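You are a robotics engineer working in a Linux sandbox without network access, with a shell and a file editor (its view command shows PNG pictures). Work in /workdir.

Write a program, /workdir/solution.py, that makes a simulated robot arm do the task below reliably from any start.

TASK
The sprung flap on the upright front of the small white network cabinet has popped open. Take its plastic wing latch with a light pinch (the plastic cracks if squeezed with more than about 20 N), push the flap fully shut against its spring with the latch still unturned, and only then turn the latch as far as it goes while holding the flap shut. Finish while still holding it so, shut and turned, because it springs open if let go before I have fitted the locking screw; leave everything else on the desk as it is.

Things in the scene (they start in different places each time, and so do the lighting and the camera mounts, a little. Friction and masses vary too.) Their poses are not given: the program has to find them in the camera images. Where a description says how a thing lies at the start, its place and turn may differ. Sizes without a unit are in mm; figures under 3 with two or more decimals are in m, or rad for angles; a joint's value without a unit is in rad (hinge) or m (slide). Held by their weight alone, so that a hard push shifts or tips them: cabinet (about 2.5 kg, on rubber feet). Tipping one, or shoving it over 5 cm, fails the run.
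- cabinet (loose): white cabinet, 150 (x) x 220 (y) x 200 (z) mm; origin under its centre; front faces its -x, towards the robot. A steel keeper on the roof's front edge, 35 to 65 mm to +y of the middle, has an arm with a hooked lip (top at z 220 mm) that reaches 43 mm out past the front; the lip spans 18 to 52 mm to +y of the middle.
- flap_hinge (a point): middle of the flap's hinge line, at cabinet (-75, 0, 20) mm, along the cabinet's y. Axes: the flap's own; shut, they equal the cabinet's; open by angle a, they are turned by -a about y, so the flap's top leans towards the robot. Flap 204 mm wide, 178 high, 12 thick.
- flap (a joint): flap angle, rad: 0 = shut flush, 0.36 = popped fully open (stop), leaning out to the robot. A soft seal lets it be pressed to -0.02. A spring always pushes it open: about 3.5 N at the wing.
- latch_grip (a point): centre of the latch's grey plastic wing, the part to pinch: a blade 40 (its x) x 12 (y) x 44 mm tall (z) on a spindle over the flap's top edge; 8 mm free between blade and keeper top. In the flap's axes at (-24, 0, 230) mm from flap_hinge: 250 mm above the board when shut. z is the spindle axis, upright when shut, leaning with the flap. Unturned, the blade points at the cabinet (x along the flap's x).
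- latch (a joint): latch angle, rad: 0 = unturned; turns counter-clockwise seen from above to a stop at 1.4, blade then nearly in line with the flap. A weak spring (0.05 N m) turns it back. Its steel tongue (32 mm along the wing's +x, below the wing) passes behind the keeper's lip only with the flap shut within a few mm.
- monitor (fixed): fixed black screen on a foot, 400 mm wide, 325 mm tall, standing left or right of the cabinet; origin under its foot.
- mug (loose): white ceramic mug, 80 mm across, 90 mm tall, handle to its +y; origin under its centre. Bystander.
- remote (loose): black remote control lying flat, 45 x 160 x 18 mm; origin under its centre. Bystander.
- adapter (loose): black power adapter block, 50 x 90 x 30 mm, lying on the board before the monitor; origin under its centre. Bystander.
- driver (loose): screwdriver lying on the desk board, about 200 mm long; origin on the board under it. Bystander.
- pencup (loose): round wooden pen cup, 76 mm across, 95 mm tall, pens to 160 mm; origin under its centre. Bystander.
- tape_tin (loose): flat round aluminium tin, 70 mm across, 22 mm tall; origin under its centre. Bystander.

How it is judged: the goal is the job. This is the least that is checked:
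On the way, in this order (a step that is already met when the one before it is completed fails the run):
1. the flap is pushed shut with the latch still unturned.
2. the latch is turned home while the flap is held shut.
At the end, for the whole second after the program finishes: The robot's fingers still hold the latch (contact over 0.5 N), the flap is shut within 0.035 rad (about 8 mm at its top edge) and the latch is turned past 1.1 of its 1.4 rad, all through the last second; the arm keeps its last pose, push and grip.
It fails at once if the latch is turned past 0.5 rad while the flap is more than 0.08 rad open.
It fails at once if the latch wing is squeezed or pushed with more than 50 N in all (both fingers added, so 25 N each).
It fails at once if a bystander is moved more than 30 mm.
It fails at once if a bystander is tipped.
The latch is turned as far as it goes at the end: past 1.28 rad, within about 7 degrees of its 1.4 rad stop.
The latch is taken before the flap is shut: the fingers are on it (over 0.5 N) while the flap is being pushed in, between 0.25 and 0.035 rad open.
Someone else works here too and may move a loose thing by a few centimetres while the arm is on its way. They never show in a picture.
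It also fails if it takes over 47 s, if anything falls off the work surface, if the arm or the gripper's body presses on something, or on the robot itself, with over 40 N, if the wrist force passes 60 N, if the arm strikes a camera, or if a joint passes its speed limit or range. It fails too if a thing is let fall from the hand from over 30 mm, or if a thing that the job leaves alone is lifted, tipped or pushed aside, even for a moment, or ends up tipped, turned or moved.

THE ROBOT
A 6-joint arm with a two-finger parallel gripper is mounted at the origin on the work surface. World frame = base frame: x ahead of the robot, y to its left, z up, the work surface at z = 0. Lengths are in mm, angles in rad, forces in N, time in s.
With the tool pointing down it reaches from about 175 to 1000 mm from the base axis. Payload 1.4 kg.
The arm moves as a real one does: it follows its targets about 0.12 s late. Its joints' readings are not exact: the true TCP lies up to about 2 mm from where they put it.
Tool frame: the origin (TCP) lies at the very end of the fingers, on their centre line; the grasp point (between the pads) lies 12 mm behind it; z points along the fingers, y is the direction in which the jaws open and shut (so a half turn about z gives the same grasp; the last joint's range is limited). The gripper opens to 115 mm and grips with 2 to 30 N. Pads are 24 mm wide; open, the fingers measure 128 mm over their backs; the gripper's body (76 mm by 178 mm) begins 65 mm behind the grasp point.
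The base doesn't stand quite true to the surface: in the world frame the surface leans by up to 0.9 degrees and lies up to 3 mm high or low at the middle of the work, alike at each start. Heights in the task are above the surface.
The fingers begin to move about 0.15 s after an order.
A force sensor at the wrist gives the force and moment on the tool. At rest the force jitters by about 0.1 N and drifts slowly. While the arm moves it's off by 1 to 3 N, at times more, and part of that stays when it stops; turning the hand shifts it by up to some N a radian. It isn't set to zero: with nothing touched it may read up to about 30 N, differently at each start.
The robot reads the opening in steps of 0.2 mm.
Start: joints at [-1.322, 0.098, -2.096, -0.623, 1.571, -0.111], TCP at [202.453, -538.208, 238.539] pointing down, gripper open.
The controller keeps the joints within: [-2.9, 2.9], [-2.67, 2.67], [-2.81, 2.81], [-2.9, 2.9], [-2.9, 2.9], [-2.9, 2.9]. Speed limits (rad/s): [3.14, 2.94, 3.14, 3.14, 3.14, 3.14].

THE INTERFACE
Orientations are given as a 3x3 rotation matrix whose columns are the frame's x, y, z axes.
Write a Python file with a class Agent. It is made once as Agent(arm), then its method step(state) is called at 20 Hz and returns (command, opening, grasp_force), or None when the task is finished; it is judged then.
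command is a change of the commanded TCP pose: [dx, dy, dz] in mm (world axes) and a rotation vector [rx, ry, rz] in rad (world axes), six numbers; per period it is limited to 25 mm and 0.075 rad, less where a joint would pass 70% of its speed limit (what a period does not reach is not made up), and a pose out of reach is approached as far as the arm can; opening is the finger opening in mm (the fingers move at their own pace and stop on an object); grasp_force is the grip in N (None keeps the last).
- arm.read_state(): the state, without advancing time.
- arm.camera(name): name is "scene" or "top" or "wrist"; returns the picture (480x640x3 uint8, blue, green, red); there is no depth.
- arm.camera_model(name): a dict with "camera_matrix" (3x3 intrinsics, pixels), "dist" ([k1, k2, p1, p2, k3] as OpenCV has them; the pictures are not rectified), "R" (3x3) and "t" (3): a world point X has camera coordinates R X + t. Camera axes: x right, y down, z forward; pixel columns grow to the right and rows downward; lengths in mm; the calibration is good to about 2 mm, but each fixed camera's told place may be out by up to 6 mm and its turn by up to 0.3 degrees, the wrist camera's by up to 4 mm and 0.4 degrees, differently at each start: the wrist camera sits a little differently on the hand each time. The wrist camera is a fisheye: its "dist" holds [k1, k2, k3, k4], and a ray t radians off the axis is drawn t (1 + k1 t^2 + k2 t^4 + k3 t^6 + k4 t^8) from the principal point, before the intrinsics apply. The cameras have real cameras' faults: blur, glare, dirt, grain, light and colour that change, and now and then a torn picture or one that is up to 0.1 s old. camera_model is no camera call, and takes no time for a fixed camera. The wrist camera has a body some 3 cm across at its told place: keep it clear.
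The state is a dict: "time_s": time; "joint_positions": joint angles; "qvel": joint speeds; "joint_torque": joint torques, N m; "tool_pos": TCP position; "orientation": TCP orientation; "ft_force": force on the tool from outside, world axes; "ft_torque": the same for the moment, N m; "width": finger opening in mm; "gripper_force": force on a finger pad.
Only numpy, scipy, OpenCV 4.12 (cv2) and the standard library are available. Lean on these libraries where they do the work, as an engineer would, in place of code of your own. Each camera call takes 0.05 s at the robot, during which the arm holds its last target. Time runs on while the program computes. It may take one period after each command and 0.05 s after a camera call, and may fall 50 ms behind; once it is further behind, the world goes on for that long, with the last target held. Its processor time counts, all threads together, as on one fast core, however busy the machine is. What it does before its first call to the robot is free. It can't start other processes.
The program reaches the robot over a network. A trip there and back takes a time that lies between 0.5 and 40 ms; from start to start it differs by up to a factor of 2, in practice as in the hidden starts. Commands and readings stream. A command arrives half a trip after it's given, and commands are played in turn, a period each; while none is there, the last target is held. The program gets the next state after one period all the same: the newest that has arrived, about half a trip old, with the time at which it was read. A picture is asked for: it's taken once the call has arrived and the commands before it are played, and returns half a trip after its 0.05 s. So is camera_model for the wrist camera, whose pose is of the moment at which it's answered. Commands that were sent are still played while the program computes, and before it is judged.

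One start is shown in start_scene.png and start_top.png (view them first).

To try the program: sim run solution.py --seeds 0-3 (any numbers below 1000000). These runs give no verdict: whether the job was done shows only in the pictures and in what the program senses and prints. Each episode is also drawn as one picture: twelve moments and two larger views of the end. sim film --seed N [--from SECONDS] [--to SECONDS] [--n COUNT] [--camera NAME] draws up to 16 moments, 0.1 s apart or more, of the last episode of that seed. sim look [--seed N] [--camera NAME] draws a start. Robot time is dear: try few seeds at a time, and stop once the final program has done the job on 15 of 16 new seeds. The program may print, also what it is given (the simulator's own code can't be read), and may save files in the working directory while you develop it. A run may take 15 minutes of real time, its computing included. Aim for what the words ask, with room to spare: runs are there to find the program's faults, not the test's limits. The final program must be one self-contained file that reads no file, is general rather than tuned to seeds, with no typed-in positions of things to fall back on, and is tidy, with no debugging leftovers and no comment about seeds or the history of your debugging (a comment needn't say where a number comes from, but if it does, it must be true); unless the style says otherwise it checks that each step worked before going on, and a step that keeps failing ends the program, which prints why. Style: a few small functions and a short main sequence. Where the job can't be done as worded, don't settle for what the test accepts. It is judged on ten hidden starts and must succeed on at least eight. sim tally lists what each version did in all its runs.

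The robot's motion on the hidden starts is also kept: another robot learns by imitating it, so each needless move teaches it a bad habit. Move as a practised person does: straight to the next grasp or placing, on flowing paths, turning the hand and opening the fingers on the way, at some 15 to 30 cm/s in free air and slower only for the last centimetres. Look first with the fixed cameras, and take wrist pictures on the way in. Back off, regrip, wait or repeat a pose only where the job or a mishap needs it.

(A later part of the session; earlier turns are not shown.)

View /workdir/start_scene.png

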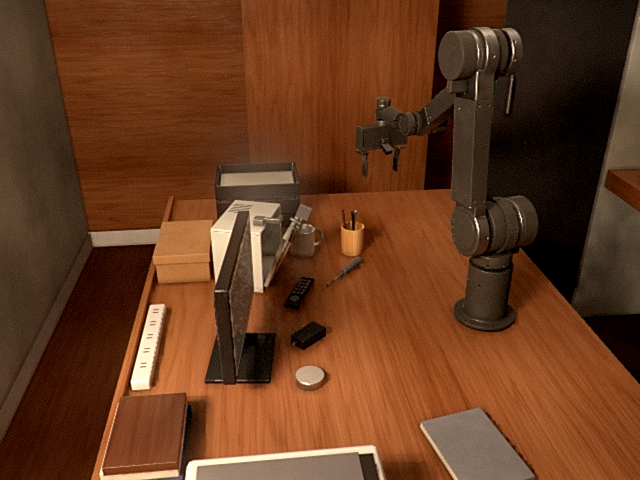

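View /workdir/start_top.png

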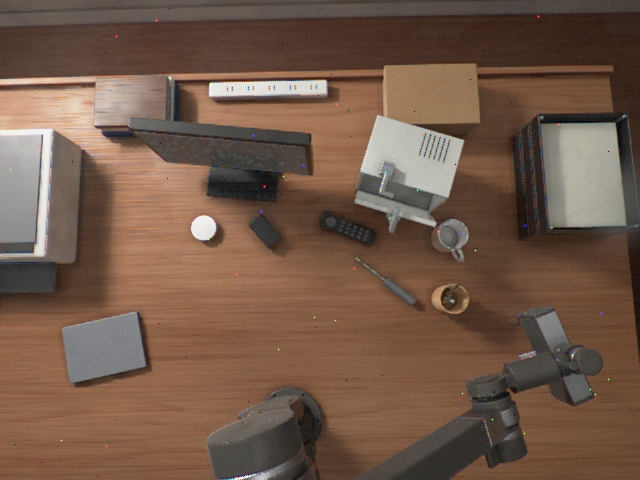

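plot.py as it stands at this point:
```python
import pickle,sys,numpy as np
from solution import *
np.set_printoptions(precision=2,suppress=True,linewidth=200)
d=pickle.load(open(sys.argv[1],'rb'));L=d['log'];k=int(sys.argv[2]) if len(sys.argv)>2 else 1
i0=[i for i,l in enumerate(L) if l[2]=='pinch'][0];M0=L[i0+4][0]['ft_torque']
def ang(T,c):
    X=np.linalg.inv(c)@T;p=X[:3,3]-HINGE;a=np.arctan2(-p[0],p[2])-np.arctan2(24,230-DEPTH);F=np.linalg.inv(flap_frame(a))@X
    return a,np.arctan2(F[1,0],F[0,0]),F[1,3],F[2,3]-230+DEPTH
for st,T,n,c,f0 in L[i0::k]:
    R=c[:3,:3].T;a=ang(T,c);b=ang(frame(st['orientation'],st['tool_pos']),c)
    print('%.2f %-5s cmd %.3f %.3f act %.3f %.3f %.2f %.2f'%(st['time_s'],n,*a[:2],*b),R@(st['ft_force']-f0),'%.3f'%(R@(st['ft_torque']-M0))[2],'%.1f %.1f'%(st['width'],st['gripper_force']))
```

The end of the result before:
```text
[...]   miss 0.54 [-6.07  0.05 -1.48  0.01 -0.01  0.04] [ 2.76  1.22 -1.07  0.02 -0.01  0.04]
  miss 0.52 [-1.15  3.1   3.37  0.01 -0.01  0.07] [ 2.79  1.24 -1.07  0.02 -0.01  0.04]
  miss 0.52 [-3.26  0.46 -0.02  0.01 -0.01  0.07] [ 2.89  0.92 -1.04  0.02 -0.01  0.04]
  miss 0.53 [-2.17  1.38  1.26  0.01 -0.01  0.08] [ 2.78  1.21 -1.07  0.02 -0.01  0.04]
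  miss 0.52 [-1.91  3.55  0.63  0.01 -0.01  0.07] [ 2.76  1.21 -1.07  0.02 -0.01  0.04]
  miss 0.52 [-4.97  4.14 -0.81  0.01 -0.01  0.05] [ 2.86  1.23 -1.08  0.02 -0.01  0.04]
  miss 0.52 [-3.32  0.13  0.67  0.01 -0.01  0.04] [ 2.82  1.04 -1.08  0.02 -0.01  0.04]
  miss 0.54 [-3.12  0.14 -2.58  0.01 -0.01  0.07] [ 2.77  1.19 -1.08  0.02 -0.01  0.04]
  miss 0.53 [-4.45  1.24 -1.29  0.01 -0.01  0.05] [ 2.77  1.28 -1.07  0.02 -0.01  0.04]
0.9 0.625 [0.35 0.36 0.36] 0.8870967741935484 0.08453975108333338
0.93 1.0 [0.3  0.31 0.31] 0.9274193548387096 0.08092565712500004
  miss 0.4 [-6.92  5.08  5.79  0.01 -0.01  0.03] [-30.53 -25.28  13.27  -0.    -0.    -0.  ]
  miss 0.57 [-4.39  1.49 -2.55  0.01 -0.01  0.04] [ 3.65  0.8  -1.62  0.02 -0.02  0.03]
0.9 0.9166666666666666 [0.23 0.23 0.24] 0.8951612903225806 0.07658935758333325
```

```bash
cd /workdir; mv runs runs1; mkdir runs; cat solution.py devtail.py > dev.py; sim run dev.py --seeds 3-8
```

```text
seed 3: ran (10.81 s, 0.15 s of it while the program computed)
  peaks (forces smoothed over 0.04 s; joint_speed as a share of its limit): {'wrist_N': 14.85, 'joint_speed': 0.4}
  printed:
    mount [-0.2 -0.1  2.4] 1.0
    fit [453.8 174.1 226.3] [-0.    0.   -0.62] flap 0.360 sup 0.94 t 0.00
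    fit [454.1 176.1 222.2] [-0.29  0.6  -0.95] flap 0.359 sup 0.98 t 3.48
    fit [454.3 176.4 222.9] [-0.43  0.8  -0.99] flap 0.360 sup 0.99 t 3.83
    fit [454.4 178.  221.9] [-0.5   0.97 -1.  ] flap 0.360 sup 0.98 t 4.88
    fit [453.6 177.6 223.2] [-0.77  0.95 -0.83] flap -0.006 sup 0.94 t 7.08
    Holding the flap shut with the latch turned home.
    END flap -0.009 sup 0.69 latchcmd 1.418 width 12.0 gripmax 10.1 F [-9.8 -4.7 -2.9] [ 1.3  4.5 11.5] [-3.2 -0.5 -1. ] grasp [ 0.6 -0.1 -8.9]
    /workdir/runs/r632_172.pk
seed 4: ran (11.21 s)
  peaks (forces smoothed over 0.04 s; joint_speed as a share of its limit): {'wrist_N': 14.02, 'joint_speed': 0.4}
  printed:
    mount [-0.8  0.  -2.4] 0.99
    fit [502.8 319.3 226.4] [ -0.     0.   -17.12] flap 0.360 sup 0.82 t 0.00
    fit [507.5 319.3 222.1] [ -0.51   0.37 -16.57] flap 0.360 sup 0.94 t 4.00
    fit [507.5 319.8 222.4] [ -0.66   0.51 -16.66] flap 0.360 sup 0.91 t 4.36
    fit [507.1 321.2 221. ] [ -0.84   0.58 -16.59] flap 0.360 sup 0.91 t 5.41
    fit [506.8 321.1 221.7] [ -1.     0.57 -16.53] flap -0.006 sup 0.79 t 7.61
    Holding the flap shut with the latch turned home.
    END flap -0.011 sup 0.69 latchcmd 1.414 width 12.0 gripmax 10.0 F [-9.  -8.  -4.5] [2.2 4.1 9.3] [-3.7 -1.6  2. ] grasp [ 0.1 -0.3 -9.1]
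    /workdir/runs/r673_266.pk
seed 5: ran (9.01 s)
  peaks (forces smoothed over 0.04 s; joint_speed as a share of its limit): {'wrist_N': 19.45, 'joint_speed': 0.4}
  printed:
    mount [-2.5 -0.8 -1. ] 0.95
    fit [ 408.3 -327.2  226.6] [ -0.     0.   -13.53] flap 0.360 sup 0.88 t 0.00
    fit [ 410.  -329.3  222.4] [ -0.67   0.53 -13.86] flap 0.359 sup 0.94 t 1.70
    fit [ 411.4 -328.3  223.4] [ -1.16   0.97 -13.91] flap 0.360 sup 0.95 t 2.06
    fit [ 411.7 -328.9  223.4] [ -0.61   1.19 -13.63] flap 0.360 sup 0.98 t 3.11
    fit [ 411.1 -327.6  225.7] [ -0.79   1.16 -13.43] flap -0.004 sup 0.98 t 5.31
    Holding the flap shut with the latch turned home.
    END flap -0.007 sup 0.63 latchcmd 1.422 width 12.0 gripmax 10.1 F [-11.7  -4.9  -5.3] [ 0.1  6.3 14.9] [-1.2 -4.9 -5.3] grasp [ 1.  -0.2 -8.6]
    /workdir/runs/r581_-368.pk
seed 6: ran (11.52 s, 0.56 s of it while the program computed)
  peaks (forces smoothed over 0.04 s; joint_speed as a share of its limit): {'wrist_N': 15.01, 'joint_speed': 0.4}
  printed:
    mount [-0.  -0.8  3.5] 0.98
    fit [487.9 213.1 226.2] [-0.01  0.   -4.07] flap 0.360 sup 0.94 t 0.00
    fit [492.8 213.9 221.9] [-0.3   0.47 -4.75] flap 0.360 sup 0.94 t 4.17
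    fit [492.7 214.4 222.4] [-0.43  0.63 -4.77] flap 0.360 sup 0.98 t 4.52
    fit [492.6 215.8 221.2] [-0.56  0.79 -4.76] flap 0.360 sup 0.96 t 5.57
    fit [492.2 215.7 222.4] [-0.8   0.75 -4.69] flap -0.006 sup 0.96 t 7.77
    Holding the flap shut with the latch turned home.
    END flap -0.001 sup 0.72 latchcmd 1.426 width 12.0 gripmax 10.1 F [-9.7 -4.6 -2.7] [ 2.5  3.5 11.4] [-3.6 -0.3 -0.9] grasp [ 0.2 -0.1 -9. ]
    /workdir/runs/r665_200.pk
seed 7: ran (9.72 s)
  peaks (forces smoothed over 0.04 s; joint_speed as a share of its limit): {'wrist_N': 16.75, 'joint_speed': 0.4}
  printed:
    mount [-0.2  1.4  1.6] 0.98
    fit [ 479.  -125.7  226.4] [-0.    0.    1.08] flap 0.360 sup 0.95 t 0.00
    fit [ 481.1 -127.   221.3] [-0.25  0.69  0.93] flap 0.360 sup 0.87 t 2.46
    fit [ 481.5 -126.4  222.4] [-0.58  1.04  0.89] flap 0.360 sup 0.87 t 2.76
    fit [ 482.1 -124.9  221.8] [-0.61  1.31  0.97] flap 0.360 sup 0.99 t 3.81
    fit [ 480.6 -124.5  224.1] [-0.84  1.29  1.16] flap -0.009 sup 0.90 t 6.01
    Holding the flap shut with the latch turned home.
    END flap 0.001 sup 0.68 latchcmd 1.422 width 12.2 gripmax 10.2 F [-11.   -3.4  -4.2] [-0.   3.2 13.1] [-2.5 -3.4 -4.2] grasp [ 0.3 -0.2 -9. ]
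    /workdir/runs/r657_-122.pk
seed 8: ran (10.87 s)
  peaks (forces smoothed over 0.04 s; joint_speed as a share of its limit): {'wrist_N': 13.99, 'joint_speed': 0.4}
  printed:
    mount [0.9 1.7 1.6] 1.0
    fit [480.6 226.4 226.2] [-0.    0.    9.62] flap 0.360 sup 0.97 t 0.00
    fit [480.  227.4 221.8] [-0.27  0.46  9.46] flap 0.360 sup 0.96 t 3.60
    fit [480.6 228.4 222.2] [-0.44  0.8   9.47] flap 0.360 sup 0.94 t 3.96
    fit [480.3 229.9 221. ] [-0.52  0.98  9.52] flap 0.360 sup 0.97 t 5.01
    fit [479.4 229.6 222.6] [-0.78  0.92  9.63] flap -0.007 sup 0.83 t 7.21
    Holding the flap shut with the latch turned home.
    END flap -0.003 sup 0.69 latchcmd 1.418 width 12.0 gripmax 10.1 F [-9.1 -3.5 -1.2] [ 1.1  4.8 10.7] [-2.5 -1.7 -1. ] grasp [ 0.3 -0.3 -9.1]
    /workdir/runs/r656_256.pk
seed 3 drawn, picture: /workdir/pics/film_30_3.png
seed 4 drawn, picture: /workdir/pics/film_30_4.png
seed 5 drawn, picture: /workdir/pics/film_30_5.png
seed 6 drawn, picture: /workdir/pics/film_30_6.png
seed 7 drawn, picture: /workdir/pics/film_30_7.png
seed 8 drawn, picture: /workdir/pics/film_30_8.png
6 run
```

```bash
cd /workdir; python3 plot.py runs/r581_-368.pk; python3 - <<'E'
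import pickle,numpy as np
np.set_printoptions(precision=3,suppress=True,linewidth=200)
d=pickle.load(open('runs/r581_-368.pk','rb'))
for l in d['log'][::2]: print(round(l[0]['time_s'],2),l[2],l[0]['tool_pos'],l[0]['qvel'])
E
```

View /workdir/pics/film_30_5.png

```text
2.91 pinch cmd 0.360 -0.000 act 0.358 -0.000 -0.58 0.98 [-0.51 -0.64 -0.36] -0.006 50.0 0.0
2.96 pinch cmd 0.360 -0.000 act 0.357 0.000 -0.61 0.99 [-0.22 -0.22 -0.31] -0.015 50.0 0.0
3.01 pinch cmd 0.360 -0.000 act 0.357 0.000 -0.64 1.07 [-0.57 -0.34 -0.42] -0.005 50.0 0.0
3.06 pinch cmd 0.360 -0.000 act 0.357 0.000 -0.64 1.08 [-0.6  -0.35 -0.09] -0.008 50.0 0.0
3.11 pinch cmd 0.361 -0.001 act 0.358 -0.001 -0.18 1.30 [0. 0. 0.] 0.000 50.0 0.0
3.21 pinch cmd 0.361 -0.001 act 0.358 -0.001 -0.21 1.35 [ 0.1  -0.09  0.03] -0.007 50.0 0.0
3.26 pinch cmd 0.360 -0.000 act 0.358 -0.001 -0.27 1.40 [-0.22  0.01  0.24] -0.002 50.0 0.0
3.31 pinch cmd 0.360 0.000 act 0.357 -0.001 -0.19 1.39 [-0.17 -0.11  0.53] -0.007 50.0 0.0
3.36 pinch cmd 0.360 0.000 act 0.356 0.000 0.10 1.07 [-0.05  0.3   0.09] -0.013 46.6 0.0
3.41 pinch cmd 0.360 0.000 act 0.356 0.001 0.05 0.87 [-0.5  -0.23 -0.2 ] 0.017 40.1 0.0
3.46 pinch cmd 0.360 0.000 act 0.354 0.001 -0.29 0.97 [-0.33 -0.38 -0.24] -0.011 32.9 0.0
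3.51 pinch cmd 0.360 0.000 act 0.353 0.001 -0.53 1.06 [ 0.09 -0.08 -0.18] -0.013 25.0 0.0
3.56 pinch cmd 0.360 0.000 act 0.354 0.001 -0.59 0.98 [ 0.2  -0.16 -0.2 ] 0.001 17.2 0.0
3.61 shut  cmd 0.360 0.000 act 0.354 0.001 -0.69 0.91 [ 0.11 -0.95  0.41] -0.065 12.0 10.0
3.66 shut  cmd 0.359 0.000 act 0.354 0.000 -0.75 0.90 [-0.56 -0.42  1.07] -0.011 12.0 10.0
3.71 shut  cmd 0.356 0.000 act 0.354 0.000 -0.75 0.92 [-0.28 -0.06  1.27] 0.007 12.0 10.0
3.76 shut  cmd 0.352 0.000 act 0.354 0.000 -0.74 0.87 [-0.78 -0.23  2.45] -0.009 12.0 10.0
3.81 shut  cmd 0.344 0.000 act 0.354 0.000 -0.82 0.79 [-2.09  0.96  4.41] 0.079 12.0 10.0
3.86 shut  cmd 0.334 0.000 act 0.353 -0.000 -0.98 0.66 [-5.96  3.1   8.73] 0.231 12.0 10.0
3.91 shut  cmd 0.322 0.000 act 0.351 -0.001 -1.17 0.51 [-11.52   5.61  13.68] 0.420 12.0 10.0
3.96 shut  cmd 0.306 0.000 act 0.344 -0.001 -1.25 0.46 [-11.65   6.03  14.91] 0.445 12.0 10.0
4.01 shut  cmd 0.289 0.000 act 0.336 -0.001 -1.30 0.45 [-10.6    6.3   14.55] 0.442 12.0 10.0
4.06 shut  cmd 0.271 0.000 act 0.324 -0.001 -1.33 0.45 [-10.28   5.98  14.28] 0.432 12.0 10.0
4.11 shut  cmd 0.252 0.000 act 0.310 -0.002 -1.31 0.53 [-8.41  4.74  9.01] 0.347 12.0 10.0
4.16 shut  cmd 0.234 0.000 act 0.295 -0.002 -1.23 0.59 [-6.36  2.99  5.24] 0.270 12.0 10.0
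4.21 shut  cmd 0.215 0.000 act 0.278 -0.002 -1.19 0.63 [-4.48  2.48  4.92] 0.245 12.0 10.0
4.26 shut  cmd 0.196 0.000 act 0.260 -0.001 -1.20 0.66 [-4.44  3.62  4.45] 0.260 12.0 10.0
4.31 shut  cmd 0.178 0.000 act 0.240 -0.001 -1.21 0.68 [-5.49  2.37  4.88] 0.280 12.0 10.0
4.36 shut  cmd 0.159 0.000 act 0.221 -0.001 -1.24 0.70 [-4.18  3.04  5.05] 0.300 12.0 10.0
4.41 shut  cmd 0.140 0.000 act 0.202 -0.001 -1.24 0.71 [-4.5   3.26  5.23] 0.318 12.0 10.0
4.46 shut  cmd 0.121 0.000 act 0.184 -0.001 -1.28 0.74 [-4.98  4.01  5.36] 0.338 12.0 10.0
4.51 shut  cmd 0.103 0.000 act 0.165 -0.001 -1.29 0.73 [-5.72  2.88  4.8 ] 0.337 12.0 10.0
4.56 shut  cmd 0.084 0.000 act 0.146 -0.001 -1.28 0.75 [-5.01  2.76  4.77] 0.369 12.0 10.0
4.61 shut  cmd 0.066 0.000 act 0.128 -0.001 -1.27 0.75 [-4.38  3.16  4.16] 0.372 12.0 10.0
4.66 shut  cmd 0.049 0.000 act 0.109 -0.001 -1.28 0.77 [-3.81  2.8   4.55] 0.399 12.0 10.0
4.71 shut  cmd 0.033 0.000 act 0.090 -0.001 -1.29 0.76 [-4.71  2.99  4.76] 0.413 12.0 10.0
4.76 shut  cmd 0.021 0.000 act 0.072 -0.001 -1.31 0.78 [-4.77  3.57  4.79] 0.425 12.0 10.0
4.81 shut  cmd 0.011 0.000 act 0.054 -0.001 -1.32 0.79 [-5.17  2.72  3.92] 0.444 12.0 10.0
4.86 shut  cmd 0.003 0.000 act 0.038 -0.000 -1.34 0.78 [-5.29  3.61  5.32] 0.450 12.0 10.0
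4.91 shut  cmd -0.001 0.000 act 0.024 -0.000 -1.36 0.76 [-4.82  3.72  4.28] 0.465 12.0 10.0
4.96 shut  cmd -0.004 0.000 act 0.012 -0.000 -1.39 0.72 [-5.05  3.41  5.25] 0.476 12.0 10.0
5.01 shut  cmd -0.005 0.000 act 0.004 0.000 -1.42 0.71 [-4.62  3.06  5.47] 0.469 12.0 10.0
5.06 shut  cmd -0.005 0.000 act -0.002 0.000 -1.42 0.64 [-4.31  3.26  5.78] 0.468 12.0 10.0
5.11 shut  cmd -0.005 0.000 act -0.005 0.000 -1.44 0.59 [-4.07  2.9   5.61] 0.492 12.0 10.0
5.16 shut  cmd -0.005 0.000 act -0.006 -0.000 -1.47 0.56 [-3.66  2.12  5.38] 0.483 12.0 10.0
5.21 shut  cmd -0.005 0.000 act -0.006 -0.000 -1.43 0.49 [-3.95  1.65  5.5 ] 0.491 12.0 10.0
5.26 shut  cmd -0.005 0.000 act -0.005 -0.001 -1.45 0.44 [-3.69  1.61  5.6 ] 0.502 12.0 10.0
5.31 turn  cmd -0.008 -0.003 act -0.008 -0.004 -1.70 -0.35 [-3.62  1.46  5.87] 0.497 12.0 10.0
5.41 turn  cmd -0.008 -0.000 act -0.008 -0.004 -1.73 -0.43 [-3.66  1.72  6.48] 0.501 12.0 10.0
5.46 turn  cmd -0.008 0.006 act -0.008 -0.004 -1.74 -0.49 [-3.84  1.78  6.52] 0.487 12.0 10.0
5.51 turn  cmd -0.008 0.019 act -0.008 -0.004 -1.76 -0.54 [-3.75  1.52  6.52] 0.490 12.0 10.0
5.56 turn  cmd -0.008 0.039 act -0.008 -0.001 -1.74 -0.62 [-3.38  1.52  6.21] 0.446 12.0 10.0
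5.61 turn  cmd -0.008 0.067 act -0.008 0.006 -1.77 -0.65 [-3.62  1.44  5.56] 0.470 12.0 10.0
5.66 turn  cmd -0.008 0.104 act -0.008 0.018 -1.73 -0.73 [-3.89  1.19  5.67] 0.490 12.0 10.0
5.71 turn  cmd -0.008 0.148 act -0.008 0.037 -1.75 -0.77 [-3.53  1.31  6.54] 0.478 12.0 10.0
5.76 turn  cmd -0.008 0.200 act -0.008 0.063 -1.72 -0.84 [-3.8   1.34  5.64] 0.500 12.0 10.0
5.81 turn  cmd -0.008 0.258 act -0.008 0.098 -1.65 -0.89 [-3.6   0.69  6.39] 0.531 12.0 10.0
5.86 turn  cmd -0.008 0.319 act -0.007 0.140 -1.64 -0.95 [-3.44  0.73  6.29] 0.580 12.0 10.0
5.91 turn  cmd -0.008 0.383 act -0.007 0.188 -1.56 -1.01 [-4.    0.86  5.84] 0.620 12.0 10.0
5.96 turn  cmd -0.008 0.446 act -0.007 0.243 -1.52 -1.04 [-3.64  0.61  5.69] 0.654 12.0 10.0
6.01 turn  cmd -0.008 0.510 act -0.007 0.302 -1.46 -1.11 [-2.97  0.12  4.52] 0.727 12.0 10.0
6.06 turn  cmd -0.008 0.574 act -0.007 0.363 -1.40 -1.14 [-2.86  0.29  4.7 ] 0.760 12.0 10.0
6.11 turn  cmd -0.008 0.638 act -0.007 0.426 -1.34 -1.15 [-2.96  0.81  3.46] 0.813 12.0 10.0
6.16 turn  cmd -0.008 0.702 act -0.007 0.490 -1.29 -1.19 [-2.58  0.5   4.08] 0.850 12.0 10.0
6.21 turn  cmd -0.008 0.765 act -0.007 0.553 -1.23 -1.21 [-2.77 -0.14  3.56] 0.900 12.0 10.0
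6.26 turn  cmd -0.008 0.829 act -0.007 0.617 -1.16 -1.23 [-2.98  0.31  3.21] 0.953 12.0 10.0
6.31 turn  cmd -0.008 0.893 act -0.006 0.681 -1.11 -1.25 [-3.57 -0.02  2.69] 0.996 12.0 10.0
6.36 turn  cmd -0.008 0.957 act -0.006 0.744 -1.04 -1.26 [-2.07 -0.04  2.83] 1.021 12.0 10.0
6.41 turn  cmd -0.008 1.021 act -0.006 0.808 -1.00 -1.27 [-2.09 -0.49  3.08] 1.064 12.0 10.0
6.46 turn  cmd -0.007 1.084 act -0.006 0.872 -0.97 -1.27 [-1.92 -0.42  2.49] 1.086 12.0 10.0
6.51 turn  cmd -0.007 1.146 act -0.006 0.936 -0.90 -1.27 [-1.22 -0.83  2.34] 1.129 12.0 10.0
6.56 turn  cmd -0.007 1.203 act -0.006 0.999 -0.86 -1.28 [-1.79 -1.52  2.34] 1.141 12.0 10.0
6.61 turn  cmd -0.007 1.255 act -0.006 1.062 -0.82 -1.26 [-2.13 -0.11  1.76] 1.165 12.0 10.0
6.66 turn  cmd -0.007 1.300 act -0.005 1.123 -0.79 -1.27 [-0.77  0.    3.17] 1.187 12.0 10.0
6.71 turn  cmd -0.007 1.336 act -0.005 1.181 -0.77 -1.28 [-2.34 -0.63  2.64] 1.195 12.0 10.0
6.76 turn  cmd -0.007 1.364 act -0.005 1.233 -0.73 -1.27 [-2.14 -1.88  1.78] 1.205 12.0 10.0
6.81 turn  cmd -0.007 1.384 act -0.005 1.278 -0.72 -1.24 [-2.34 -0.58  1.89] 1.221 12.0 10.0
6.86 turn  cmd -0.007 1.397 act -0.005 1.317 -0.68 -1.23 [-1.89  0.06  0.84] 1.215 12.0 10.0
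6.91 turn  cmd -0.006 1.404 act -0.005 1.347 -0.68 -1.27 [-1.8  -0.42  1.13] 1.212 12.0 10.0
6.96 turn  cmd -0.006 1.406 act -0.005 1.370 -0.67 -1.26 [-1.72 -0.49  1.16] 1.202 12.0 10.0
7.01 turn  cmd -0.006 1.407 act -0.005 1.385 -0.65 -1.22 [-1.83 -0.55  1.39] 1.220 12.0 10.0
7.06 turn  cmd -0.006 1.407 act -0.005 1.395 -0.66 -1.23 [-1.91 -1.09  0.73] 1.218 12.0 10.0
7.11 turn  cmd -0.006 1.411 act -0.005 1.401 -0.59 -1.19 [-1.83 -1.9  -1.  ] 1.191 12.0 10.0
7.16 turn  cmd -0.006 1.415 act -0.004 1.403 -0.49 -1.15 [-1.63 -2.71 -2.15] 1.161 12.0 10.1
7.21 turn  cmd -0.006 1.419 act -0.004 1.406 -0.43 -1.06 [-1.7  -3.34 -2.94] 1.112 12.0 10.1
7.26 turn  cmd -0.006 1.419 act -0.004 1.409 -0.31 -0.98 [-1.26 -4.1  -3.5 ] 1.081 12.0 10.1
7.31 turn  cmd -0.006 1.419 act -0.004 1.412 -0.20 -0.90 [-1.52 -4.32 -4.17] 1.041 12.0 10.1
7.36 turn  cmd -0.006 1.419 act -0.004 1.415 -0.11 -0.83 [-1.43 -4.14 -4.42] 1.037 12.0 10.1
7.41 turn  cmd -0.006 1.419 act -0.004 1.416 0.00 -0.75 [-1.38 -4.7  -4.78] 1.022 12.0 10.1
7.46 turn  cmd -0.006 1.419 act -0.004 1.417 0.07 -0.71 [-1.34 -4.77 -5.05] 1.019 12.0 10.1
7.51 turn  cmd -0.006 1.419 act -0.004 1.418 0.14 -0.61 [-1.5  -4.78 -4.94] 1.020 12.0 10.1
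7.56       cmd -0.006 1.419 act -0.004 1.418 0.16 -0.62 [-1.24 -4.9  -5.34] 1.021 12.0 10.1
0.0 approach [ 202.265 -537.453  237.693] [ 0.     0.001 -0.    -0.002  0.     0.   ]
0.2 approach [ 202.264 -537.447  237.673] [0.    0.    0.001 0.    0.001 0.001]
0.3 approach [ 202.39  -537.355  238.156] [ 0.01  -0.028 -0.011 -0.     0.015 -0.046]
0.4 approach [ 204.464 -535.146  240.058] [ 0.062 -0.12  -0.081 -0.029  0.048 -0.145]
0.5 approach [ 209.889 -528.228  244.459] [ 0.134 -0.264 -0.179 -0.044  0.096 -0.282]
0.6 approach [ 219.176 -515.993  252.324] [ 0.208 -0.399 -0.256 -0.061  0.146 -0.417]
0.7 approach [ 231.839 -499.384  262.928] [ 0.273 -0.488 -0.303 -0.073  0.189 -0.512]
0.8 approach [ 246.651 -479.851  274.655] [ 0.312 -0.509 -0.309 -0.08   0.211 -0.547]
0.9 approach [ 262.14  -459.412  285.942] [ 0.329 -0.478 -0.284 -0.081  0.221 -0.541]
1.0 approach [ 277.68  -439.029  295.97 ] [ 0.342 -0.431 -0.259 -0.091  0.222 -0.525]
1.1 approach [ 293.183 -418.693  304.75 ] [ 0.355 -0.387 -0.237 -0.109  0.221 -0.508]
1.2 approach [ 308.659 -398.389  312.501] [ 0.37  -0.343 -0.22  -0.13   0.221 -0.49 ]
1.3 approach [ 324.114 -378.119  319.267] [ 0.385 -0.294 -0.203 -0.16   0.215 -0.467]
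1.4 approach [ 339.112 -358.584  324.695] [ 0.372 -0.212 -0.18  -0.204  0.193 -0.413]
1.5 approach [ 352.584 -341.745  327.499] [ 0.319 -0.087 -0.155 -0.264  0.148 -0.309]
1.6 approach [ 363.602 -329.614  326.458] [ 0.239  0.053 -0.126 -0.317  0.092 -0.183]
1.7 approach [ 371.846 -322.839  321.399] [ 0.153  0.184 -0.106 -0.361  0.039 -0.064]
1.86 approach [ 378.637 -320.156  307.838] [ 0.06   0.213 -0.037 -0.296 -0.052  0.057]
1.96 approach [ 383.477 -322.317  300.284] [ 0.091  0.363 -0.056 -0.464 -0.07   0.087]
2.06 approach [ 388.252 -323.678  286.885] [ 0.081  0.411 -0.069 -0.454 -0.054  0.079]
2.21 approach [ 393.118 -324.617  268.508] [ 0.063  0.236 -0.02  -0.28  -0.063  0.069]
2.31 approach [ 397.776 -326.087  262.181] [ 0.093  0.329 -0.01  -0.409 -0.067  0.076]
2.41 approach [ 402.559 -327.061  251.368] [ 0.078  0.392 -0.02  -0.4   -0.049  0.067]
2.51 approach [ 406.468 -327.787  239.166] [ 0.058  0.363 -0.012 -0.356 -0.032  0.051]
2.61 approach [ 409.643 -328.518  229.089] [ 0.04   0.281 -0.004 -0.278 -0.023  0.042]
2.71 approach [ 411.934 -329.151  222.084] [ 0.026  0.184 -0.    -0.177 -0.014  0.026]
2.81 approach [ 413.225 -329.464  218.159] [ 0.012  0.085 -0.    -0.09  -0.009  0.013]
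2.91 pinch [ 413.812 -329.629  216.98 ] [ 0.005  0.017 -0.    -0.027 -0.004  0.006]
3.01 pinch [ 413.995 -329.741  217.173] [ 0.001 -0.    -0.    -0.006 -0.001  0.002]
3.11 pinch [ 414.01  -329.748  217.201] [ 0.     0.     0.001  0.001 -0.    -0.   ]
3.26 pinch [ 414.107 -329.862  217.366] [ 0.    -0.     0.006 -0.002  0.     0.   ]
3.36 pinch [ 414.606 -329.603  217.204] [-0.01   0.002  0.037  0.119  0.043 -0.036]
3.46 pinch [ 415.007 -330.094  217.328] [-0.01   0.     0.025  0.033  0.016 -0.014]
3.56 pinch [ 415.021 -330.412  217.39 ] [-0.004  0.004 -0.002  0.01   0.003 -0.004]
3.66 shut [ 414.903 -330.547  217.265] [-0.003  0.     0.001 -0.001  0.007 -0.003]
3.76 shut [ 414.873 -330.532  217.221] [-0.001 -0.001  0.004  0.011  0.001  0.   ]
3.86 shut [ 415.059 -330.778  217.232] [ 0.023 -0.001  0.053  0.108 -0.045  0.024]
3.96 shut [ 416.831 -331.355  218.007] [ 0.077 -0.005  0.149  0.27  -0.106  0.054]
4.06 shut [ 420.89  -332.275  219.993] [ 0.131  0.001  0.257  0.458 -0.181  0.091]
4.16 shut [ 426.618 -333.424  222.718] [ 0.166  0.028  0.339  0.585 -0.234  0.119]
4.26 shut [ 433.876 -335.038  225.756] [ 0.173  0.074  0.386  0.602 -0.234  0.128]
4.36 shut [ 441.753 -336.882  228.666] [ 0.168  0.104  0.398  0.596 -0.228  0.13 ]
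4.46 shut [ 449.611 -338.689  231.225] [ 0.16   0.13   0.406  0.588 -0.218  0.131]
4.56 shut [ 457.492 -340.495  233.437] [ 0.152  0.153  0.414  0.576 -0.209  0.132]
4.66 shut [ 465.425 -342.318  235.334] [ 0.144  0.175  0.423  0.565 -0.197  0.131]
4.76 shut [ 473.377 -344.158  236.925] [ 0.133  0.189  0.412  0.534 -0.177  0.122]
4.86 shut [ 480.705 -345.867  238.099] [ 0.106  0.171  0.347  0.427 -0.138  0.1  ]
4.96 shut [ 486.291 -347.155  238.789] [ 0.069  0.118  0.23   0.277 -0.088  0.066]
5.06 shut [ 489.41  -347.848  239.125] [ 0.031  0.054  0.104  0.132 -0.045  0.033]
5.16 shut [ 490.303 -348.052  239.243] [ 0.008  0.006  0.019  0.035 -0.015  0.011]
5.26 shut [ 490.226 -347.991  239.232] [ 0.     0.001  0.001  0.002 -0.001  0.003]
5.41 turn [ 490.165 -347.982  239.187] [ 0.001  0.    -0.    -0.    -0.001 -0.   ]
5.51 turn [ 490.169 -347.983  239.199] [-0.001  0.    -0.     0.003  0.    -0.031]
5.61 turn [ 490.156 -347.974  239.204] [-0.    -0.     0.002  0.003 -0.001 -0.183]
5.71 turn [ 490.136 -347.939  239.207] [ 0.001 -0.001  0.003  0.006 -0.002 -0.441]
5.81 turn [ 490.14  -347.832  239.198] [ 0.003  0.     0.002  0.006 -0.002 -0.749]
5.91 turn [ 490.161 -347.743  239.202] [ 0.002 -0.002  0.002  0.01  -0.002 -1.023]
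6.01 turn [ 490.156 -347.634  239.201] [ 0.003  0.     0.002  0.008 -0.003 -1.191]
6.11 turn [ 490.168 -347.521  239.238] [ 0.004 -0.001  0.001  0.009 -0.004 -1.244]
6.21 turn [ 490.112 -347.39   239.249] [ 0.002 -0.002  0.001  0.006 -0.005 -1.254]
6.31 turn [ 490.066 -347.255  239.23 ] [ 0.002 -0.002  0.     0.005 -0.006 -1.258]
6.41 turn [ 490.031 -347.134  239.247] [ 0.003 -0.001 -0.     0.003 -0.005 -1.256]
6.51 turn [ 489.992 -347.019  239.254] [ 0.002 -0.002  0.     0.004 -0.006 -1.255]
6.61 turn [ 489.95  -346.937  239.267] [ 0.003 -0.    -0.001  0.005 -0.005 -1.226]
6.71 turn [ 489.908 -346.879  239.279] [ 0.001 -0.001 -0.     0.005 -0.004 -1.085]
6.81 turn [ 489.875 -346.837  239.308] [ 0.001 -0.    -0.001  0.002 -0.004 -0.832]
6.91 turn [ 489.839 -346.788  239.275] [ 0.    -0.002  0.001  0.    -0.002 -0.524]
7.01 turn [ 489.856 -346.761  239.327] [ 0.    -0.    -0.001 -0.001 -0.    -0.249]
7.11 turn [ 489.803 -346.704  239.342] [ 0.004 -0.003 -0.002  0.005 -0.008 -0.066]
7.21 turn [ 489.702 -346.598  239.383] [ 0.001 -0.003 -0.004  0.002 -0.003 -0.054]
7.31 turn [ 489.635 -346.474  239.412] [ 0.001 -0.003 -0.002 -0.    -0.    -0.067]
7.41 turn [ 489.64  -346.387  239.44 ] [ 0.001  0.     0.    -0.    -0.001 -0.019]
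7.51 turn [ 489.651 -346.369  239.46 ] [ 0.    -0.001  0.001  0.001  0.001 -0.007]
```

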